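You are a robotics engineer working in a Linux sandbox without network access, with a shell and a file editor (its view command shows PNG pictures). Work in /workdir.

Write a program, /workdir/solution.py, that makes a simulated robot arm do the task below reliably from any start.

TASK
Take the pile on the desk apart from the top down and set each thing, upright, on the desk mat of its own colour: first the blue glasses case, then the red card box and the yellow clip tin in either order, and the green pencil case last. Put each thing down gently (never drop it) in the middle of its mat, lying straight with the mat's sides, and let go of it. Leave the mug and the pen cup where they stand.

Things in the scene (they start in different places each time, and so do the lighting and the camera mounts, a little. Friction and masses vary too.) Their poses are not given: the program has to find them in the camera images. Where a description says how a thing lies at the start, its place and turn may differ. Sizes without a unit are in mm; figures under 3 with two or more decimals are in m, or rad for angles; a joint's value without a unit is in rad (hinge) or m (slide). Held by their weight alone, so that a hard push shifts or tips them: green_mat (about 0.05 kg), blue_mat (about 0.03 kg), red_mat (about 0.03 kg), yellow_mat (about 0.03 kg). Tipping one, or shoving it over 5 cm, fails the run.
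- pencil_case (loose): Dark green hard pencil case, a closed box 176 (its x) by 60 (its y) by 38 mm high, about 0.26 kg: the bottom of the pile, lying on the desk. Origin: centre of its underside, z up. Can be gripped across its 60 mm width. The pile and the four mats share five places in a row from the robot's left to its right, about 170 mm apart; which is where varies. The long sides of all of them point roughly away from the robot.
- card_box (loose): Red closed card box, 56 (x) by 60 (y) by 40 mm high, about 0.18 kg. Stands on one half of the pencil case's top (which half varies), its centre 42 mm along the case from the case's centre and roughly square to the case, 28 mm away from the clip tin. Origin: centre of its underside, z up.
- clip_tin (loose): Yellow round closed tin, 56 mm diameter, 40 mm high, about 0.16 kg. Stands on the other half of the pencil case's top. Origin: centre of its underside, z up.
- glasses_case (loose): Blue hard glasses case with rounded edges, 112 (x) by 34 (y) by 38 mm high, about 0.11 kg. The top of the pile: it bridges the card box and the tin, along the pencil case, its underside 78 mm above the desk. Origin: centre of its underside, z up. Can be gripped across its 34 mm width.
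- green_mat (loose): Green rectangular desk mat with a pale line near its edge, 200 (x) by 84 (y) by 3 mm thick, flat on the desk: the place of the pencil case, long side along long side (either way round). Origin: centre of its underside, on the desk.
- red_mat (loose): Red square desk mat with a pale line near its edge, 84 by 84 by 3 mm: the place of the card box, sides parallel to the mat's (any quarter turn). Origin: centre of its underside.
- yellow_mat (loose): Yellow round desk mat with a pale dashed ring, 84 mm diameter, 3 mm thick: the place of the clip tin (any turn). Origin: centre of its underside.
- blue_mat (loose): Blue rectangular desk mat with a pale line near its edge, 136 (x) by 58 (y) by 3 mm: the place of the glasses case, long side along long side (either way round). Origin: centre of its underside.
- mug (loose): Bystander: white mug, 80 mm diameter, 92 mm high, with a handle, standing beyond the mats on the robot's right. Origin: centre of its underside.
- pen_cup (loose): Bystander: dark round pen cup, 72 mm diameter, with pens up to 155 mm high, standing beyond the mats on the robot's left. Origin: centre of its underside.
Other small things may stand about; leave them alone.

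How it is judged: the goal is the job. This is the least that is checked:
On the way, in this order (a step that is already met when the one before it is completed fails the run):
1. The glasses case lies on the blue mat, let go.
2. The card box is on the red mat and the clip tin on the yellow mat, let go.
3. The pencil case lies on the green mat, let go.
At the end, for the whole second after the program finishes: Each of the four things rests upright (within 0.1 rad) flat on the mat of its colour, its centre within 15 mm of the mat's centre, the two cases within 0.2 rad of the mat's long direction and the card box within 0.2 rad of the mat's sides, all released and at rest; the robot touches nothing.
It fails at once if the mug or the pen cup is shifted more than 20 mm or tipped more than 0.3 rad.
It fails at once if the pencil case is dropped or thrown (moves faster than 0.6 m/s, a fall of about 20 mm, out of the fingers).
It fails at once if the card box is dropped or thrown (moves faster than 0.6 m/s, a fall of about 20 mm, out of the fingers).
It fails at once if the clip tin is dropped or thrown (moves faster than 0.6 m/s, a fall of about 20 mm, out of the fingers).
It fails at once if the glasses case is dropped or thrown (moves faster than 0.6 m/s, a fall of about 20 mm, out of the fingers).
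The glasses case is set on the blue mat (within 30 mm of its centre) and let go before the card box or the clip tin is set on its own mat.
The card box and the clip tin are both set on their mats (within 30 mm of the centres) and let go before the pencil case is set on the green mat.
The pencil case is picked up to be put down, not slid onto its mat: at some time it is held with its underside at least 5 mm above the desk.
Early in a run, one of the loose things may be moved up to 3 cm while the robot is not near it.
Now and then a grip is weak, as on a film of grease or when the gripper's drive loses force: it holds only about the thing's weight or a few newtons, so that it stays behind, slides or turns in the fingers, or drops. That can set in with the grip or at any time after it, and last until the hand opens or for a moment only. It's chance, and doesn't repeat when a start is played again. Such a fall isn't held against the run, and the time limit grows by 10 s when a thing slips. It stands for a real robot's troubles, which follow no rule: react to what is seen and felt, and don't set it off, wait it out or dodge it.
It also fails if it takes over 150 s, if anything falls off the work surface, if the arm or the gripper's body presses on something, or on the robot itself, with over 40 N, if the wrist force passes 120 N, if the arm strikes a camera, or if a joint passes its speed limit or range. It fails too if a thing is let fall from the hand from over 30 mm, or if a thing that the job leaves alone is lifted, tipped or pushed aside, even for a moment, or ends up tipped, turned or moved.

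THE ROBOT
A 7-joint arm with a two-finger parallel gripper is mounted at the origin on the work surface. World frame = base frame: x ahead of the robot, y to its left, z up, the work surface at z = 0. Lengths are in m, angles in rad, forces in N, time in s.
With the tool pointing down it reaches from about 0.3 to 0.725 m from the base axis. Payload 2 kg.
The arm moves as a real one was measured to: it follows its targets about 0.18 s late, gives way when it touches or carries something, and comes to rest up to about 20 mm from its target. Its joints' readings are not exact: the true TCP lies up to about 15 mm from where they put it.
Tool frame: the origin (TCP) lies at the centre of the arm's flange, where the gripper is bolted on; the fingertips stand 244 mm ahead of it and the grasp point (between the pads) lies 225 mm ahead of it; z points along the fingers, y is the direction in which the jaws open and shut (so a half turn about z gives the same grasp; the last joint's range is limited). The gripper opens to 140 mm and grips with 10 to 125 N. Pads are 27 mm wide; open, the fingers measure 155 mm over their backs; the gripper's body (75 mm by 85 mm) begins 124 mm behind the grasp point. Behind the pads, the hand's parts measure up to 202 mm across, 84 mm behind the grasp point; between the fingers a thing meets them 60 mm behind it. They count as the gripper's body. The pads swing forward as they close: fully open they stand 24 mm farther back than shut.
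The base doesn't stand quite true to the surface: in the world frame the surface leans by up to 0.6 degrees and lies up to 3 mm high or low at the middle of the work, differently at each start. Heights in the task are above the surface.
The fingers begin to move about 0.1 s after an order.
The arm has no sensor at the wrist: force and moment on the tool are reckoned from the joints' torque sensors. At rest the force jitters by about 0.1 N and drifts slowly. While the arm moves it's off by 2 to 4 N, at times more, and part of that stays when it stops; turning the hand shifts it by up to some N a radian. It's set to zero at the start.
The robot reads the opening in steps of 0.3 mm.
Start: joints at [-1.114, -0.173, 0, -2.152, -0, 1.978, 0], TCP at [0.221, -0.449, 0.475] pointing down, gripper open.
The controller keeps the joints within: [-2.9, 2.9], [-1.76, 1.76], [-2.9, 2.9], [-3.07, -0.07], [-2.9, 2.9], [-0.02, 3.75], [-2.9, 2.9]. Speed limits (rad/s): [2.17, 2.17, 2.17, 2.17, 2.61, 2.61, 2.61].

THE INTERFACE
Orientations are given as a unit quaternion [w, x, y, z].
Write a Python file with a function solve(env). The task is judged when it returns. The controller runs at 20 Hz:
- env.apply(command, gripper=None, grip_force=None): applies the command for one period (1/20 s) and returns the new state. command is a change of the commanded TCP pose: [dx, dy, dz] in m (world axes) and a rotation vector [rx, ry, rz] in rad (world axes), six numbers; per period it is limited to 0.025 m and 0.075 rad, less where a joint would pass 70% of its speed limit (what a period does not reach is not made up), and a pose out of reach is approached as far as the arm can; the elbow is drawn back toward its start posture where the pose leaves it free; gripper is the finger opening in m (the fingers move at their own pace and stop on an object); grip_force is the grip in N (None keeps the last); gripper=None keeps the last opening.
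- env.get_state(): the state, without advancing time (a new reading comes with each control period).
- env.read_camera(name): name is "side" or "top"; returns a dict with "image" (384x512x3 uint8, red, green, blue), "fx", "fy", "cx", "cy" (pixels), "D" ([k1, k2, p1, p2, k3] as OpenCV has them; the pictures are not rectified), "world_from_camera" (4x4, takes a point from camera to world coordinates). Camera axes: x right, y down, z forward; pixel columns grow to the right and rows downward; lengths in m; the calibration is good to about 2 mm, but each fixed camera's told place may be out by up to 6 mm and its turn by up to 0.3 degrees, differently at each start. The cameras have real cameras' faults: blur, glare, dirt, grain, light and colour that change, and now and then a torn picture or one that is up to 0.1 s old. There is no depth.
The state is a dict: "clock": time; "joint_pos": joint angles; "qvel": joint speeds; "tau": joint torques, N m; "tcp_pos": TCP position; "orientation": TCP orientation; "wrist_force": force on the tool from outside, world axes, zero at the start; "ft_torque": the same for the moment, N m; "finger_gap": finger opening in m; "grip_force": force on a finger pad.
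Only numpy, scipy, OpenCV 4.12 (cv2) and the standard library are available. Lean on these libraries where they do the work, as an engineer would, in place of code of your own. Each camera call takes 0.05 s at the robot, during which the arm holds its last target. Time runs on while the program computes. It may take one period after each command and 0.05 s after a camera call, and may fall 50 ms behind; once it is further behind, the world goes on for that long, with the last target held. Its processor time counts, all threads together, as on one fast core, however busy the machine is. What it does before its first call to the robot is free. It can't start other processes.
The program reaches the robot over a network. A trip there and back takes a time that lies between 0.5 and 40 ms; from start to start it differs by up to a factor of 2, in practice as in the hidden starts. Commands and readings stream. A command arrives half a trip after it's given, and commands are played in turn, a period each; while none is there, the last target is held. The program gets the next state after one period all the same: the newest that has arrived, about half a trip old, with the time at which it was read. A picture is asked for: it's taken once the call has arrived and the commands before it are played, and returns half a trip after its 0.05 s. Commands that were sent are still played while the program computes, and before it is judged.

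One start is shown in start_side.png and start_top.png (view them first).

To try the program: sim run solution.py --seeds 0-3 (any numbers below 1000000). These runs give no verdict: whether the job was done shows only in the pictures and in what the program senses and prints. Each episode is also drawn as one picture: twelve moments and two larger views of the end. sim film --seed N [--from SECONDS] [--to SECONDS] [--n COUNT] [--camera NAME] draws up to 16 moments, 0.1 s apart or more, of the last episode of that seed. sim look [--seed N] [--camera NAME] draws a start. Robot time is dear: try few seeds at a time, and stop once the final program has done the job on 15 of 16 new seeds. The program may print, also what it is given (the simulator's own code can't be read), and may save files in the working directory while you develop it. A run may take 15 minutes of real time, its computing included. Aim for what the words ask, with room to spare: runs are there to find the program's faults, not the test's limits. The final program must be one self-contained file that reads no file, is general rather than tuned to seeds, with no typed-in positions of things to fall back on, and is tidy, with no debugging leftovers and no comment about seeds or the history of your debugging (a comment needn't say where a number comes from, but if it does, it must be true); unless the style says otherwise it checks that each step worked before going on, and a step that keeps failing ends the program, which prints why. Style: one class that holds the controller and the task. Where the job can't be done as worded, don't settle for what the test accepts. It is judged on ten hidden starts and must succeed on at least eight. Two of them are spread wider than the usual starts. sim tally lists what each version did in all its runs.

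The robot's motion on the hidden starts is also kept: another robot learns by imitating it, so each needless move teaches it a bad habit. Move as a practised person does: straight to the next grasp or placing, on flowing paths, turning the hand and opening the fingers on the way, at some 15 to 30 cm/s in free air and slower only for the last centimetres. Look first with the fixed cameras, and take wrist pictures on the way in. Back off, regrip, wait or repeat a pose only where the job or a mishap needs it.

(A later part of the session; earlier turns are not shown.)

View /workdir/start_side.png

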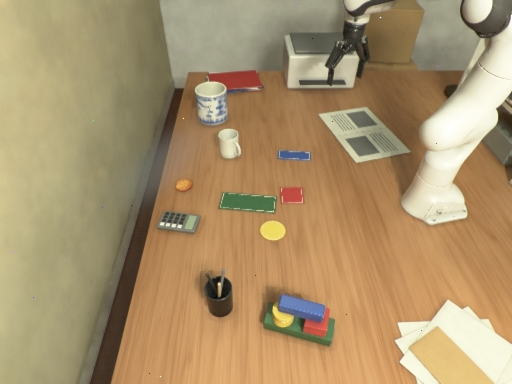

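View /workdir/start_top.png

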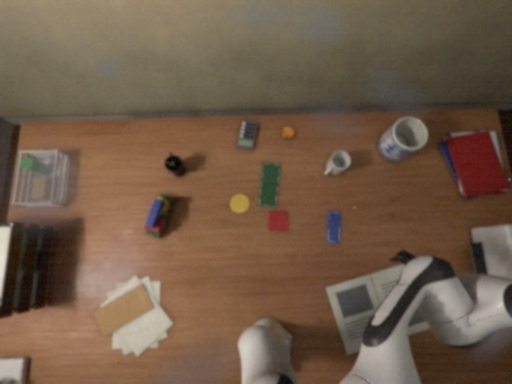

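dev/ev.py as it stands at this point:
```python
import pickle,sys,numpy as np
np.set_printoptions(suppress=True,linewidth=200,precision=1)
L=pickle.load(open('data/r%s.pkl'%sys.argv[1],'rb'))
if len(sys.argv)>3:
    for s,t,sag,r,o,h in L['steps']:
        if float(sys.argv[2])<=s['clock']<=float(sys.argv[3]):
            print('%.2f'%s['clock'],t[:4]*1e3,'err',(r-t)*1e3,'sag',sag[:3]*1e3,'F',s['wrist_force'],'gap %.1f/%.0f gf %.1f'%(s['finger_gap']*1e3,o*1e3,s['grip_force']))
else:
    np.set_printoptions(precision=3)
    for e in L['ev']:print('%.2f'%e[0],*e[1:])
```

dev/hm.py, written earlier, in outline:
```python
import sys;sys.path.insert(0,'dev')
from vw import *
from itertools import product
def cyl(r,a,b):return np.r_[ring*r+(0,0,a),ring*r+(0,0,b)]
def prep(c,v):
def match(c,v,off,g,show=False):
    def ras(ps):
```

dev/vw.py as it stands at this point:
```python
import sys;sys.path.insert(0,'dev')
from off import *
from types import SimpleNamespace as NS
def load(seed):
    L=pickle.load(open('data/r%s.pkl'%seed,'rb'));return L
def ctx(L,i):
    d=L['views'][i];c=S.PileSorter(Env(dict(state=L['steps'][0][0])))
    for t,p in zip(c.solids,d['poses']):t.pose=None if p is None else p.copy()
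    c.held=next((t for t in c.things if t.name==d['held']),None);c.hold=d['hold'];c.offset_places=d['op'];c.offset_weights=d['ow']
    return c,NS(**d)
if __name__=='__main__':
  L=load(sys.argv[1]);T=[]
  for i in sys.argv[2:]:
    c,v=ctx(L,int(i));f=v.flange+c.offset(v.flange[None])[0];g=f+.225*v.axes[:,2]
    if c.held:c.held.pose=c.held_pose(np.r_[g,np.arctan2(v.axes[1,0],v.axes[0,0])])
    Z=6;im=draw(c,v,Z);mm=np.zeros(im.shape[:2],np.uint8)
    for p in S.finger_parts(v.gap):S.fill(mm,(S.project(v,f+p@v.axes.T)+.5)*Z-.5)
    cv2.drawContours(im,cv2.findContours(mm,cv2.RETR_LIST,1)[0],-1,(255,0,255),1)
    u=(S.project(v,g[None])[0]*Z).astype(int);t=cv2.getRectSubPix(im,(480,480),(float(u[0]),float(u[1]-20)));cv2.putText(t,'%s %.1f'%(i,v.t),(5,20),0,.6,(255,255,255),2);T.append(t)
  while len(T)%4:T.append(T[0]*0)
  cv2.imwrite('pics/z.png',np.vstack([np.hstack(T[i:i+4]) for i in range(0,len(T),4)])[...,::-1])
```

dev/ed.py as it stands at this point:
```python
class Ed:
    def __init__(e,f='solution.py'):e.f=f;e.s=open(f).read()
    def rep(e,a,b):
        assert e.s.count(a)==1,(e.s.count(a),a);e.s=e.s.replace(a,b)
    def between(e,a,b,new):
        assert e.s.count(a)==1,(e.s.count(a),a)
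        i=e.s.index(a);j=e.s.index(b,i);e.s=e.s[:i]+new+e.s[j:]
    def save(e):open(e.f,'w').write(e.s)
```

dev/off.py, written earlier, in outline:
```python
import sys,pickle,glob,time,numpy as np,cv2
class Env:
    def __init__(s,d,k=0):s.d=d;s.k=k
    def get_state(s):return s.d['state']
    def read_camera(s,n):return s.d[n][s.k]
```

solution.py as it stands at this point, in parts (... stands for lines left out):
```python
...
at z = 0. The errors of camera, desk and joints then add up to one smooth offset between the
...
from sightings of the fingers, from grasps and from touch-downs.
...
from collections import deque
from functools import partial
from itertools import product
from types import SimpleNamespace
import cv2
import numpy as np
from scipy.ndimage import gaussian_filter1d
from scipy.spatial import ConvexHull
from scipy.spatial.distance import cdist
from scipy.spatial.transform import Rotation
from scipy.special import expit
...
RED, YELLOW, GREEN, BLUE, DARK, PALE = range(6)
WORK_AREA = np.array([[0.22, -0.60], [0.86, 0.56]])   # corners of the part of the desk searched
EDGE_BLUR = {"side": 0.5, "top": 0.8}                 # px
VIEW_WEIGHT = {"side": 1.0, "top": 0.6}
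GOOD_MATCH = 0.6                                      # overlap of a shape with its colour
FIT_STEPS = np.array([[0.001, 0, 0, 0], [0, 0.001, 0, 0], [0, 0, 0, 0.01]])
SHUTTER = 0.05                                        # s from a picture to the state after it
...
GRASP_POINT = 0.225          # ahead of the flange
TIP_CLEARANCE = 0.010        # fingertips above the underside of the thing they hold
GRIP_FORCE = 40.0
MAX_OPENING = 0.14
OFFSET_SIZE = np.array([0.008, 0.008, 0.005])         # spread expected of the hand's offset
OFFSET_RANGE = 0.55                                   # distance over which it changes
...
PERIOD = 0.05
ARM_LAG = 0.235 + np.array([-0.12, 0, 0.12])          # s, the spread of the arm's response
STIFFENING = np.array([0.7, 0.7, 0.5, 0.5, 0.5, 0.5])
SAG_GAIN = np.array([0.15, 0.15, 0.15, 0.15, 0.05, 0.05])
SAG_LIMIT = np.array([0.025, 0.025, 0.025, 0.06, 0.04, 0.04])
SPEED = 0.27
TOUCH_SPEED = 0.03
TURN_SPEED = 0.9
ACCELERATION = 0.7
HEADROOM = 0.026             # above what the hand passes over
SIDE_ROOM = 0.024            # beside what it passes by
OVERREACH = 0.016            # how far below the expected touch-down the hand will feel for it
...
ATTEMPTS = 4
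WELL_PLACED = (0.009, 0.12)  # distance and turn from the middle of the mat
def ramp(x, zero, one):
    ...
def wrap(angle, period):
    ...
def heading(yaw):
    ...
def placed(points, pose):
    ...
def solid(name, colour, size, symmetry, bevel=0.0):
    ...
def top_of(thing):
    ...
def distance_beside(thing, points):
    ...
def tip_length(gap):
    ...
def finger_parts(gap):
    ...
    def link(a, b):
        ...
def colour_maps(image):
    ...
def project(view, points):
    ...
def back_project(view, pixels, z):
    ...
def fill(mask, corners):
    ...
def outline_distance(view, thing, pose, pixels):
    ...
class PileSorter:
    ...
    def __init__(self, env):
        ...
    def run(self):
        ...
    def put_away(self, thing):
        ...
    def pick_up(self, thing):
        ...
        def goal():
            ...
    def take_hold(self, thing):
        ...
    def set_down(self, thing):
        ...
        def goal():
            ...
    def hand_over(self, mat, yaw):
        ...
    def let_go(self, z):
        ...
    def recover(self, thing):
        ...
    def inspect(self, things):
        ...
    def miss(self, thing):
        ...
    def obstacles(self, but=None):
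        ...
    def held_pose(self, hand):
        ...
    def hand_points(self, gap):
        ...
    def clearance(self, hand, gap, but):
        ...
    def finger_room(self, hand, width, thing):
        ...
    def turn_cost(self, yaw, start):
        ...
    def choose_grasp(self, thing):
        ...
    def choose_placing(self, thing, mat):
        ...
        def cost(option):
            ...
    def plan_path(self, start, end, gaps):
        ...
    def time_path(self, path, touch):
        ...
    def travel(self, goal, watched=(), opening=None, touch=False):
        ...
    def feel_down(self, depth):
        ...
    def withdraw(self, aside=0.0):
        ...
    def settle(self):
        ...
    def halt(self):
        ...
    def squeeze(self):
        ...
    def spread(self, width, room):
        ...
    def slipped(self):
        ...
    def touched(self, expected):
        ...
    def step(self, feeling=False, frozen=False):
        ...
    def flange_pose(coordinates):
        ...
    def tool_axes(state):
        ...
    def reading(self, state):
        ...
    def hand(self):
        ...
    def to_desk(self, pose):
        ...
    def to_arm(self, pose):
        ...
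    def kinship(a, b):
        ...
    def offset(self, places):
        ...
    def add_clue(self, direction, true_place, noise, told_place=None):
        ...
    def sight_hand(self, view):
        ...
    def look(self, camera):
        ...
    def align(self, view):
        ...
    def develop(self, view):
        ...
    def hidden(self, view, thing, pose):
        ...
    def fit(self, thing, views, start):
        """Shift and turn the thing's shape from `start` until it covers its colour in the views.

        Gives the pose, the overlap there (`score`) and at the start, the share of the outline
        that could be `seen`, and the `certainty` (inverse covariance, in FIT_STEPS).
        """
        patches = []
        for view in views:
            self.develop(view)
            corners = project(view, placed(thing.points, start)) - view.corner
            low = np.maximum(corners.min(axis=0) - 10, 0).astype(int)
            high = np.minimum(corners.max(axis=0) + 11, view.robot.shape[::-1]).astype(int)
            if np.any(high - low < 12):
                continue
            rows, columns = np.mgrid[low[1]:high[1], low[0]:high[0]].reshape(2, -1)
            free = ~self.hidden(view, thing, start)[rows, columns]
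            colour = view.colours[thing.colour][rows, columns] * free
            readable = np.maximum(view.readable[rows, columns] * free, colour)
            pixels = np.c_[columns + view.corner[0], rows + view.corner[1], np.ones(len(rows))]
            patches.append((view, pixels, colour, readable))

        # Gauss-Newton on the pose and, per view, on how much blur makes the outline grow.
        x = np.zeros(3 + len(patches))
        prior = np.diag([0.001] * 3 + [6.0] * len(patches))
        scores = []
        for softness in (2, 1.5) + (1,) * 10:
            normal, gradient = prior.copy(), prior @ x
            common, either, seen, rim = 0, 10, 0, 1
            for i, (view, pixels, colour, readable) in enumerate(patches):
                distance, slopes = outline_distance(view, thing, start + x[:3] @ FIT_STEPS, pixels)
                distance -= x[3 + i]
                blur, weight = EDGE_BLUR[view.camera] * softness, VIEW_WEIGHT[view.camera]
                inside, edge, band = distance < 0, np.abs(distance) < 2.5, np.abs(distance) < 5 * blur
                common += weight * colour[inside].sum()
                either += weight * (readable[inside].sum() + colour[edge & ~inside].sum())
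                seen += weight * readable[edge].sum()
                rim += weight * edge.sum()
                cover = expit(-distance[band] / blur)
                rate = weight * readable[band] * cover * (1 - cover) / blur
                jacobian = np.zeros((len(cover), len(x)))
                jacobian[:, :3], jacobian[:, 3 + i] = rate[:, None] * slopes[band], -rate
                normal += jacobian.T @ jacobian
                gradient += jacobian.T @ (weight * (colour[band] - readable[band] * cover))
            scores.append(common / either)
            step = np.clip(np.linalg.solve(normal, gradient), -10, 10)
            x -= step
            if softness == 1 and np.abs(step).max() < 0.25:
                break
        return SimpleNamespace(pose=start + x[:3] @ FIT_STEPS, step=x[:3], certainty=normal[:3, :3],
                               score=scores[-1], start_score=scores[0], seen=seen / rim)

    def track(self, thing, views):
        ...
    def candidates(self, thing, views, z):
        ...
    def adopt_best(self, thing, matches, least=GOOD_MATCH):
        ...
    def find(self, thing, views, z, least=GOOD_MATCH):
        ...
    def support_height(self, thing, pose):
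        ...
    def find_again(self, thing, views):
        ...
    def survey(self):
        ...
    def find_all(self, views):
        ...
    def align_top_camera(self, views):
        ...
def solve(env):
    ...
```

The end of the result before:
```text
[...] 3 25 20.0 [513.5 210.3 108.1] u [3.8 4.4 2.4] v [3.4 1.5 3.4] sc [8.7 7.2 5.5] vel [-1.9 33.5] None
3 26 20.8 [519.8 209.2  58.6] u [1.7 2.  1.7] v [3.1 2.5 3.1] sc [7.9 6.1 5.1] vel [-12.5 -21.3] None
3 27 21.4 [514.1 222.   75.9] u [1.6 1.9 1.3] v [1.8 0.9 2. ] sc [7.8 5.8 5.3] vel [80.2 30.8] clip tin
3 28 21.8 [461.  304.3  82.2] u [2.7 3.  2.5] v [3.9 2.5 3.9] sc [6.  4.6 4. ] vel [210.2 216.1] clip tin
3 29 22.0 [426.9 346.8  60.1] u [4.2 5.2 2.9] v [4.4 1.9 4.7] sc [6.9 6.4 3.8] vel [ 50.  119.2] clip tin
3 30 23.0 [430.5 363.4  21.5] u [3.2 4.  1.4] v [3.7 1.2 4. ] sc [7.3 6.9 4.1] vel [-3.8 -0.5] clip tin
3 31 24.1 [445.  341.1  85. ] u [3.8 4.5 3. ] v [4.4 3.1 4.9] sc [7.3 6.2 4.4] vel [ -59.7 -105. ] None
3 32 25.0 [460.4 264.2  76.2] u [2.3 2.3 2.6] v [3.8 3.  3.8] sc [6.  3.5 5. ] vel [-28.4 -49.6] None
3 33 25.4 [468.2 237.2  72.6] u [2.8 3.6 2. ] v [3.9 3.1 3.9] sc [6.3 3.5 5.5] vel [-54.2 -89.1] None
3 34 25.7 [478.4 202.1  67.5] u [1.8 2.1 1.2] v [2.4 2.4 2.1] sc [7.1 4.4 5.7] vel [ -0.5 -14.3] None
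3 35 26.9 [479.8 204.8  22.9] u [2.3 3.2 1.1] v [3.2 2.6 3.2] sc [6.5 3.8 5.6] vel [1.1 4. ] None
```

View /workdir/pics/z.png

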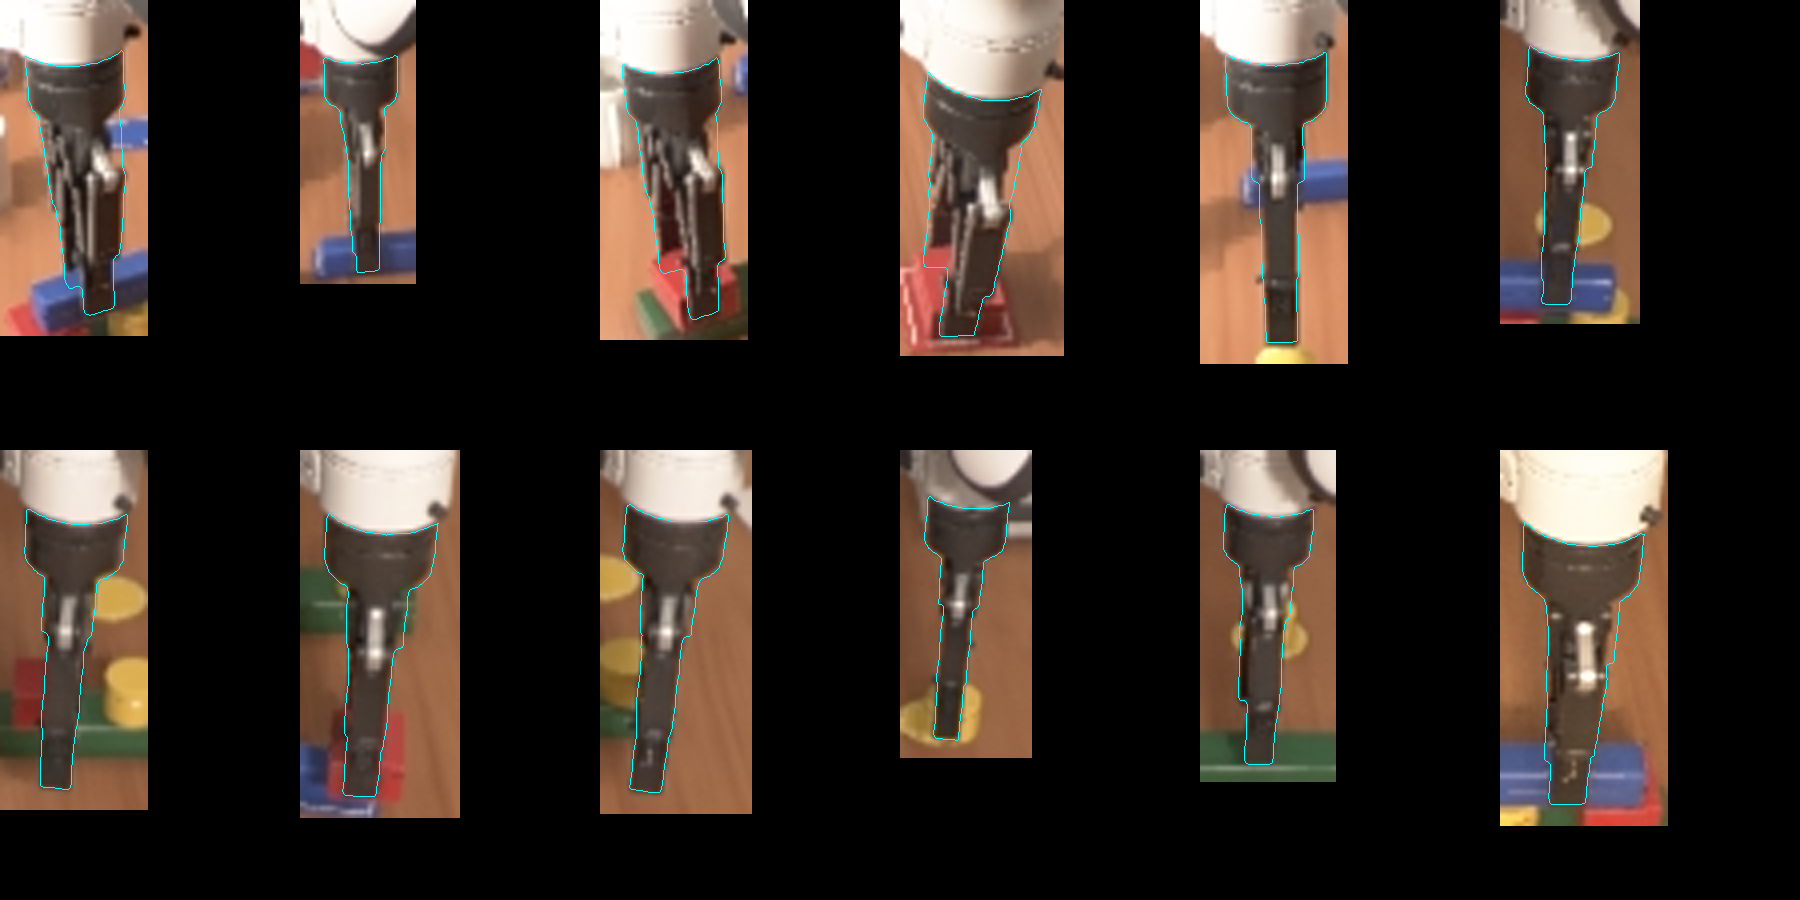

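```bash
cd /workdir; for s in 2 4; do python3 dev/ev.py $s | grep "FEEL\|HOLD\|LETGO"; python3 dev/ev.py $s | grep -B5 DONE;  done; cat > dev/al.py <<'E'
import sys;sys.path.insert(0,'dev')
from hm import *
R=[]
for f in sorted(glob.glob('data/s0*.pkl')):
    c=S.PileSorter(Env(pickle.load(open(f,'rb'))));c.survey();M=c.top_alignment-np.eye(4);v=c.look('side');r=match(c,v,np.zeros(3),G)
    R.append([*(M@[.5,0,0,1])[:2]*1e3,M[0,1]*1e3,M[1,1]*1e3,*(r.val[0]*1e3 if r else[np.nan]*2),r.score[0] if r else np.nan])
R=np.array(R);print(R);print(np.nanmean(R,0),np.nanstd(R,0))
E
python3 dev/al.py
```

```text
4.77 clue FEEL [0.48 0.88 0.  ] innov 4.7 sd 2.0 [ 5.5 11.7  0.2]
4.77 HOLD glasses case [  0.8   0.  -29.4   0. ] gap 32.6 f 39.5 score 0.95 seen 0.51
7.17 clue FEEL [0. 0. 1.] innov 2.2 sd 1.5 [ 6.7 12.5  1.1]
7.46 LETGO glasses case [ 1.6  1.2  3.  -1.3]
10.19 HOLD card box [  0.8   0.  -23.2   0. ] gap 58.9 f 42.6 score 0.73 seen 0.39
14.18 clue FEEL [0. 0. 1.] innov 6.8 sd 1.5 [13.7 13.7  4.5]
15.02 clue FEEL [0. 0. 1.] innov 2.6 sd 1.5 [14.7 16.7  4.9]
15.30 LETGO card box [1.9 0.8 3.  0.3]
19.07 HOLD clip tin [    0.4     0.    -25.  -1570.8] gap 54.4 f 40.7 score 0.84 seen 0.26
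21.16 clue FEEL [0. 0. 1.] innov 1.2 sd 1.5 [ 7.5 14.7  3.2]
21.44 LETGO clip tin [    2.1    -0.5     3.  -1341.3]
24.08 clue FEEL [0.51 0.86 0.  ] innov -1.2 sd 1.4 [ 6.2 11.9  1.6]
24.08 HOLD pencil case [ -0.5   0.  -24.1   0. ] gap 58.9 f 42.5 score 0.97 seen 0.69
26.88 clue FEEL [0. 0. 1.] innov 1.3 sd 1.5 [12.2 16.4  4.6]
27.18 LETGO pencil case [0.8 1.6 3.  0. ]
28.07 end arrived [ 4.7  1.2 -3.7 12.6]
28.34 track glasses case 36 step [1.6 2.6 1.4] score 0.72<-0.62 seen 0.16 [0.1 0.3 0.  0.2]
28.34 track card box 36 step [0.5 4.9 2.1] score 0.69<-0.65 seen 0.15 [0. 0. 0. 0.]
28.34 track clip tin 36 step [-0.2 -1.4 -4.1] score 0.74<-0.72 seen 0.25 [-0.  -0.3  0.  -0.1]
28.34 track pencil case 36 step [1.1 2.  0.1] score 0.84<-0.77 seen 0.20 [0.2 0.5 0.  0.3]
28.34 DONE
5.40 clue FEEL [0.2  0.98 0.  ] innov 0.9 sd 2.1 [-5.3  4.3 -0.7]
5.40 HOLD glasses case [ -2.3   0.  -26.    0. ] gap 32.6 f 39.8 score 0.96 seen 0.47
7.74 clue FEEL [0. 0. 1.] innov 0.5 sd 1.5 [-1.3  5.4 -1.3]
8.03 LETGO glasses case [ 1.1  0.1  3.  -2.4]
10.71 HOLD card box [ -1.7   0.  -26.2   0. ] gap 58.9 f 42.4 score 0.85 seen 0.34
14.14 clue FEEL [0. 0. 1.] innov 2.4 sd 1.5 [ 2.6  8.  -0.2]
14.43 LETGO card box [1.1 3.2 3.  2.9]
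17.74 HOLD clip tin [ -1.1   0.  -27.5  -0. ] gap 54.4 f 41.1 score 0.79 seen 0.30
21.52 clue FEEL [0. 0. 1.] innov -1.7 sd 1.5 [ 5.9  3.6 -1. ]
21.81 LETGO clip tin [ -1.1  -1.    3.  200. ]
26.07 clue FEEL [0.26 0.97 0.  ] innov 0.6 sd 1.4 [-5.   4.7 -0.3]
26.07 HOLD pencil case [ -5.5   0.  -27.1   0. ] gap 58.6 f 43.2 score 0.96 seen 0.69
29.61 clue FEEL [0. 0. 1.] innov -0.0 sd 1.5 [ 3.9  9.2 -1.5]
29.89 LETGO pencil case [-1.9  2.1  3.  -6.6]
30.79 end arrived [ 4.5  1.1 -1.1  4. ]
31.26 track glasses case 40 step [0.5 3.1 3.9] score 0.66<-0.53 seen 0.15 [0.  0.4 0.  0.7]
31.26 track card box 40 step [ 3.6 -0.8  6. ] score 0.75<-0.70 seen 0.22 [ 0.8 -0.1  0.   2.1]
31.26 track clip tin 40 step [-2.8  1.2 -0.4] score 0.74<-0.68 seen 0.26 [-0.4  0.1  0.   0. ]
31.26 track pencil case 40 step [7.1 3.8 1.2] score 0.83<-0.67 seen 0.22 [ 7.1  3.8  0.  11.6]
31.26 DONE
[[  5.7  -1.    3.9  13.7  -6.8   6.3  10.7]
 [ -4.1  10.1  -2.2  -2.9  -6.5   2.5  10.2]
 [ -3.3  -8.4   8.   21.4 -16.3  10.3  11.2]
 [  0.5  -3.4  -1.3  -1.4  -4.1  -1.4  10.5]
 [ -4.9   0.8  11.5   9.2 -10.9   6.4   8. ]
 [ -3.   -1.9   6.2  13.3  -9.2   6.4   9.3]
 [  0.2  -1.4 -11.3  -2.7  -3.8   2.5  10.6]
 [ -3.2  -2.1   4.5   4.8  -9.9   1.7  10. ]
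 [  4.3   6.8   0.   -4.4  -4.6  -4.1  10.1]
 [  3.1 -10.5   9.8  11.1 -14.4  13.   10.7]
 [  0.2  -7.6  10.1   9.4  -6.2   6.9   9.6]
 [-13.4   0.5  -0.9   4.2 -14.4   0.2   8.1]
 [ -2.1   4.8   7.   -8.9 -11.6  -0.6  11.4]
 [  8.9   4.1   2.6   1.2  -5.3  -1.7  10.9]
 [ -4.8   6.2  -1.9  -0.9 -11.1   1.7  10.7]
 [  2.2  -4.2  -1.2  11.   -2.5   4.4  11.3]
 [ -7.2   5.3   1.2  -7.8 -13.9  -1.   10.7]
 [ -5.2  11.8   5.8  -2.   -6.3  -2.4  10.3]
 [  0.5  -5.7   3.3   6.9  -6.9  10.2   9.4]
 [ -3.5   5.7  -2.8   1.8 -14.7   2.5  10.2]
 [ -5.7  -0.4   0.3  -5.3 -13.4   0.6  11.3]
 [ 10.8   2.9   5.3   0.5  -3.    6.8   9.3]
 [  1.4  -1.9   1.7   2.8  -5.7   1.3  13.4]
 [  2.1   1.2   8.8  -1.5  -9.6   0.6  10.7]]
[-0.9  0.5  2.9  3.1 -8.8  3.  10.4] [5.2 5.6 5.1 7.4 4.1 4.3 1.1]
```

```bash
cd /workdir; python3 - <<'E'
import pickle,numpy as np
np.set_printoptions(precision=3,suppress=True,linewidth=200)
L=pickle.load(open('data/r1.pkl','rb'))
for s,t,sag,r,o,h in L['steps']:
    if 17<s['clock']<17.9:print('%.2f'%s['clock'],r,s['wrist_force'],s['ft_torque'],s['joint_pos'])
for i in(0,6,16,22,24):print(L['views'][i+(i==0)*2]['poses'][:4])
E
python3 dev/vw.py 1 5 6 15 16 22 23 24 25
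```

View /workdir/pics/z.png

```text
17.07 [ 0.586 -0.069  0.104 -0.086 -0.007  0.002] [ 1.747  2.911 -0.048] [-0.044 -0.052  0.313] [ 0.02   0.245 -0.14  -2.028  0.035  2.269 -0.053]
17.12 [ 0.586 -0.067  0.097 -0.083 -0.006  0.007] [0.722 4.568 0.212] [ 0.022 -0.105  0.369] [ 0.02   0.257 -0.136 -2.028  0.036  2.276 -0.053]
17.18 [ 0.586 -0.065  0.092 -0.08  -0.006  0.01 ] [ 2.182  4.242 -0.782] [ 0.076 -0.008  0.369] [ 0.02   0.267 -0.133 -2.028  0.037  2.283 -0.053]
17.23 [ 0.588 -0.065  0.088 -0.077 -0.008  0.008] [-3.052  3.788 20.653] [-1.523  1.768  0.245] [ 0.02   0.275 -0.131 -2.027  0.035  2.292 -0.053]
17.27 [ 0.59  -0.065  0.089 -0.078 -0.008  0.002] [0.618 2.407 4.653] [-0.27   0.044  0.273] [ 0.02   0.275 -0.131 -2.026  0.036  2.297 -0.053]
17.32 [ 0.592 -0.065  0.089 -0.078 -0.009 -0.002] [-0.924  3.6   10.41 ] [-0.535  1.018  0.236] [ 0.02   0.277 -0.131 -2.026  0.037  2.302 -0.053]
17.38 [ 0.593 -0.066  0.089 -0.079 -0.009 -0.005] [0.304 3.873 8.431] [-0.17   0.64   0.261] [ 0.019  0.277 -0.131 -2.026  0.037  2.306 -0.053]
17.43 [ 0.593 -0.066  0.089 -0.08  -0.009 -0.007] [-1.033  3.658 13.389] [-0.524  0.843  0.215] [ 0.017  0.278 -0.13  -2.026  0.037  2.309 -0.053]
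17.48 [ 0.594 -0.067  0.088 -0.081 -0.01  -0.009] [-0.649  3.773 14.336] [-0.617  0.773  0.255] [ 0.015  0.279 -0.13  -2.026  0.037  2.312 -0.053]
17.52 [ 0.594 -0.068  0.088 -0.081 -0.01  -0.011] [-1.648  2.437 15.526] [-0.897  0.906  0.15 ] [ 0.013  0.279 -0.129 -2.026  0.037  2.314 -0.055]
17.57 [ 0.595 -0.07   0.088 -0.081 -0.01  -0.012] [-1.224  3.09  16.571] [-1.131  0.921  0.271] [ 0.01   0.279 -0.128 -2.027  0.037  2.317 -0.057]
17.62 [ 0.595 -0.071  0.087 -0.08  -0.01  -0.015] [-1.761  2.226 17.834] [-1.488  0.908  0.249] [ 0.006  0.279 -0.126 -2.029  0.037  2.321 -0.059]
17.68 [ 0.595 -0.072  0.087 -0.08  -0.01  -0.018] [-0.631  0.969 18.008] [-1.831  0.735  0.262] [ 0.003  0.28  -0.125 -2.031  0.037  2.327 -0.062]
17.73 [ 0.596 -0.074  0.085 -0.078 -0.01  -0.021] [ 2.422  2.108 11.905] [-1.217 -0.073  0.413] [-0.001  0.281 -0.124 -2.034  0.037  2.334 -0.066]
17.77 [ 0.594 -0.074  0.081 -0.076 -0.009 -0.019] [2.105 2.535 5.11 ] [-0.403 -0.242  0.385] [-0.005  0.287 -0.12  -2.039  0.037  2.343 -0.069]
17.82 [ 0.591 -0.072  0.072 -0.074 -0.007 -0.011] [2.555 4.264 1.992] [-0.13  -0.123  0.478] [-0.008  0.298 -0.115 -2.047  0.04   2.354 -0.071]
17.88 [ 0.588 -0.069  0.061 -0.071 -0.004 -0.001] [ 1.56   2.61  -0.409] [-0.067  0.011  0.283] [-0.009  0.312 -0.109 -2.055  0.042  2.366 -0.071]
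[array([ 0.627, -0.066,  0.078,  0.337]), array([ 0.669, -0.051,  0.038,  0.369]), array([ 0.589, -0.067,  0.038,  0.323]), array([ 0.63 , -0.067,  0.   ,  0.303])]
[array([ 0.627, -0.067,  0.078,  0.339]), array([ 0.669, -0.051,  0.038,  0.369]), array([ 0.589, -0.067,  0.038,  0.323]), array([ 0.63 , -0.067,  0.   ,  0.303])]
[array([ 0.557, -0.445,  0.003,  0.052]), array([ 0.669, -0.051,  0.038,  0.365]), array([ 0.589, -0.067,  0.038,  0.323]), array([ 0.63 , -0.067,  0.   ,  0.303])]
[array([ 0.557, -0.445,  0.003,  0.052]), array([ 0.409,  0.22 ,  0.003, -0.016]), array([ 0.589, -0.067,  0.038,  0.323]), array([ 0.63 , -0.067,  0.   ,  0.303])]
[array([ 0.557, -0.445,  0.003,  0.052]), array([ 0.409,  0.22 ,  0.003, -0.016]), array([ 0.589, -0.069,  0.038,  0.348]), array([ 0.63 , -0.067,  0.   ,  0.303])]
```

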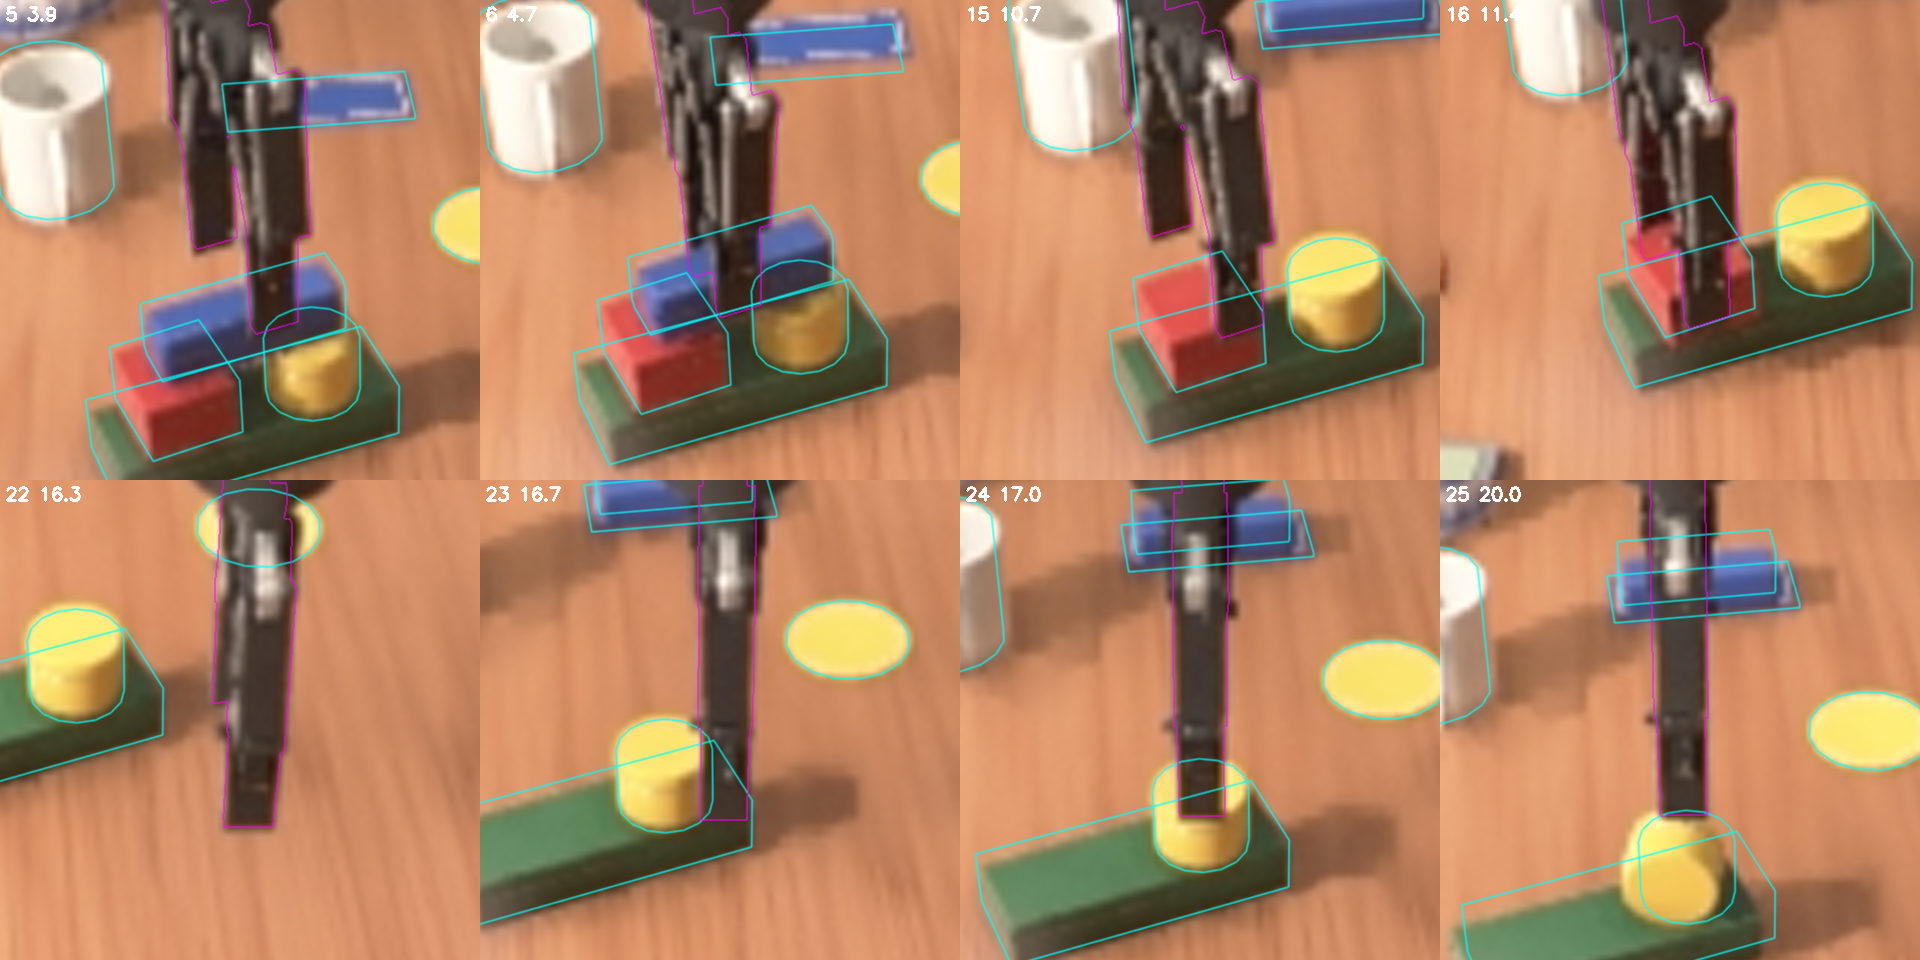

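```bash
cd /workdir; python3 - <<'E'
import sys;sys.path.insert(0,'dev')
from ed import Ed
e=Ed()
e.rep("score=scores[-1], start_score=scores[0], seen=seen / rim)","score=scores[-1], start_score=scores[0], seen=seen / rim,\n                               growth=x[3:])")
e.save()
E
cat > dev/gr.py <<'E'
import sys;sys.path.insert(0,'dev')
from off import *
np.set_printoptions(precision=2)
R=[];B=[]
for f in sorted(glob.glob('data/s0*.pkl')):
    c=S.PileSorter(Env(pickle.load(open(f,'rb'))));c.survey();v=[c.look('side'),c.look('top')]
    R.append([[c.fit(t,[w],t.pose).growth[0] for t in c.solids[:8]] for w in v]);b=[]
    for size,bev in(((112,34,38),.004),((112,34,38),.008),((112,34,38),.011),((108,34,38),.008),((108,34,38),.011)):
        c.glasses_case.points=S.solid('',3,size,np.pi,bev).points;m=c.fit(c.glasses_case,v[:1],c.glasses_case.pose);m2=c.fit(c.glasses_case,v[1:],c.glasses_case.pose)
        b.append([m.score*100,m.growth[0],*(m.pose-m2.pose)[:2]*1e3])
    B.append(b)
print(np.mean(R,0),np.std(R,0),np.mean(B,0),np.std(B,0),sep='\n')
E
python3 dev/gr.py
cat > dev/fin.py <<'E'
import sys;sys.path.insert(0,'dev')
from vw import *
T=[]
for seed in sys.argv[1:]:
    L=load(seed);row=[]
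    for k in(-2,-1):
        c,v=ctx(L,k);Z=7
        if v.camera=='side' or True:
            raw=cv2.resize(v.image,None,fx=Z,fy=Z,interpolation=cv2.INTER_CUBIC)
            for t in c.things:
                m=c.mats[t.colour]
                if v.camera=='side':t.pose[:2]=m.pose[:2];t.pose[3]+=S.wrap(m.pose[3]-t.pose[3],t.symmetry)
            if v.camera=='top':continue
            im=raw.copy()
            for t in c.things:
                P=S.placed(t.points,t.pose);P=P[P[:,2]>.03]
                for p in (S.project(v,P)+.5)*Z-.5:cv2.circle(im,tuple(np.round(p).astype(int)),2,(0,255,255),-1)
            for t in c.things:
                u=S.project(v,t.pose[None,:3]+[0,0,.015])[0]*Z;row.append(cv2.getRectSubPix(im,(560 if t is c.pencil_case else 420 if t is c.glasses_case else 300,280),(float(u[0]),float(u[1]))))
    r=np.hstack(row);cv2.putText(r,seed,(5,20),0,.7,(255,255,255),2);T.append(r)
cv2.imwrite('pics/z.png',np.vstack(T)[...,::-1])
E
python3 dev/fin.py 2 3 4
```

View /workdir/pics/z.png

```text
[[-0.29 -0.19  0.2  -0.55 -0.15 -0.78  0.22 -0.57]
 [ 0.   -0.08  0.05 -0.35 -0.   -0.4   0.21 -0.3 ]]
[[0.16 0.12 0.18 0.18 0.08 0.44 0.39 0.14]
 [0.16 0.08 0.11 0.13 0.08 0.2  0.23 0.17]]
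[[94.96 -0.29 -1.23 -0.4 ]
 [93.14  0.09 -1.33 -0.27]
 [90.57  0.41 -1.39 -0.24]
 [94.82  0.22 -0.96 -0.13]
 [93.17  0.53 -1.05 -0.1 ]]
[[1.98 0.16 1.86 1.06]
 [1.56 0.21 1.99 1.15]
 [2.09 0.26 2.04 1.25]
 [1.77 0.2  1.54 1.08]
 [1.84 0.26 1.56 1.17]]
```

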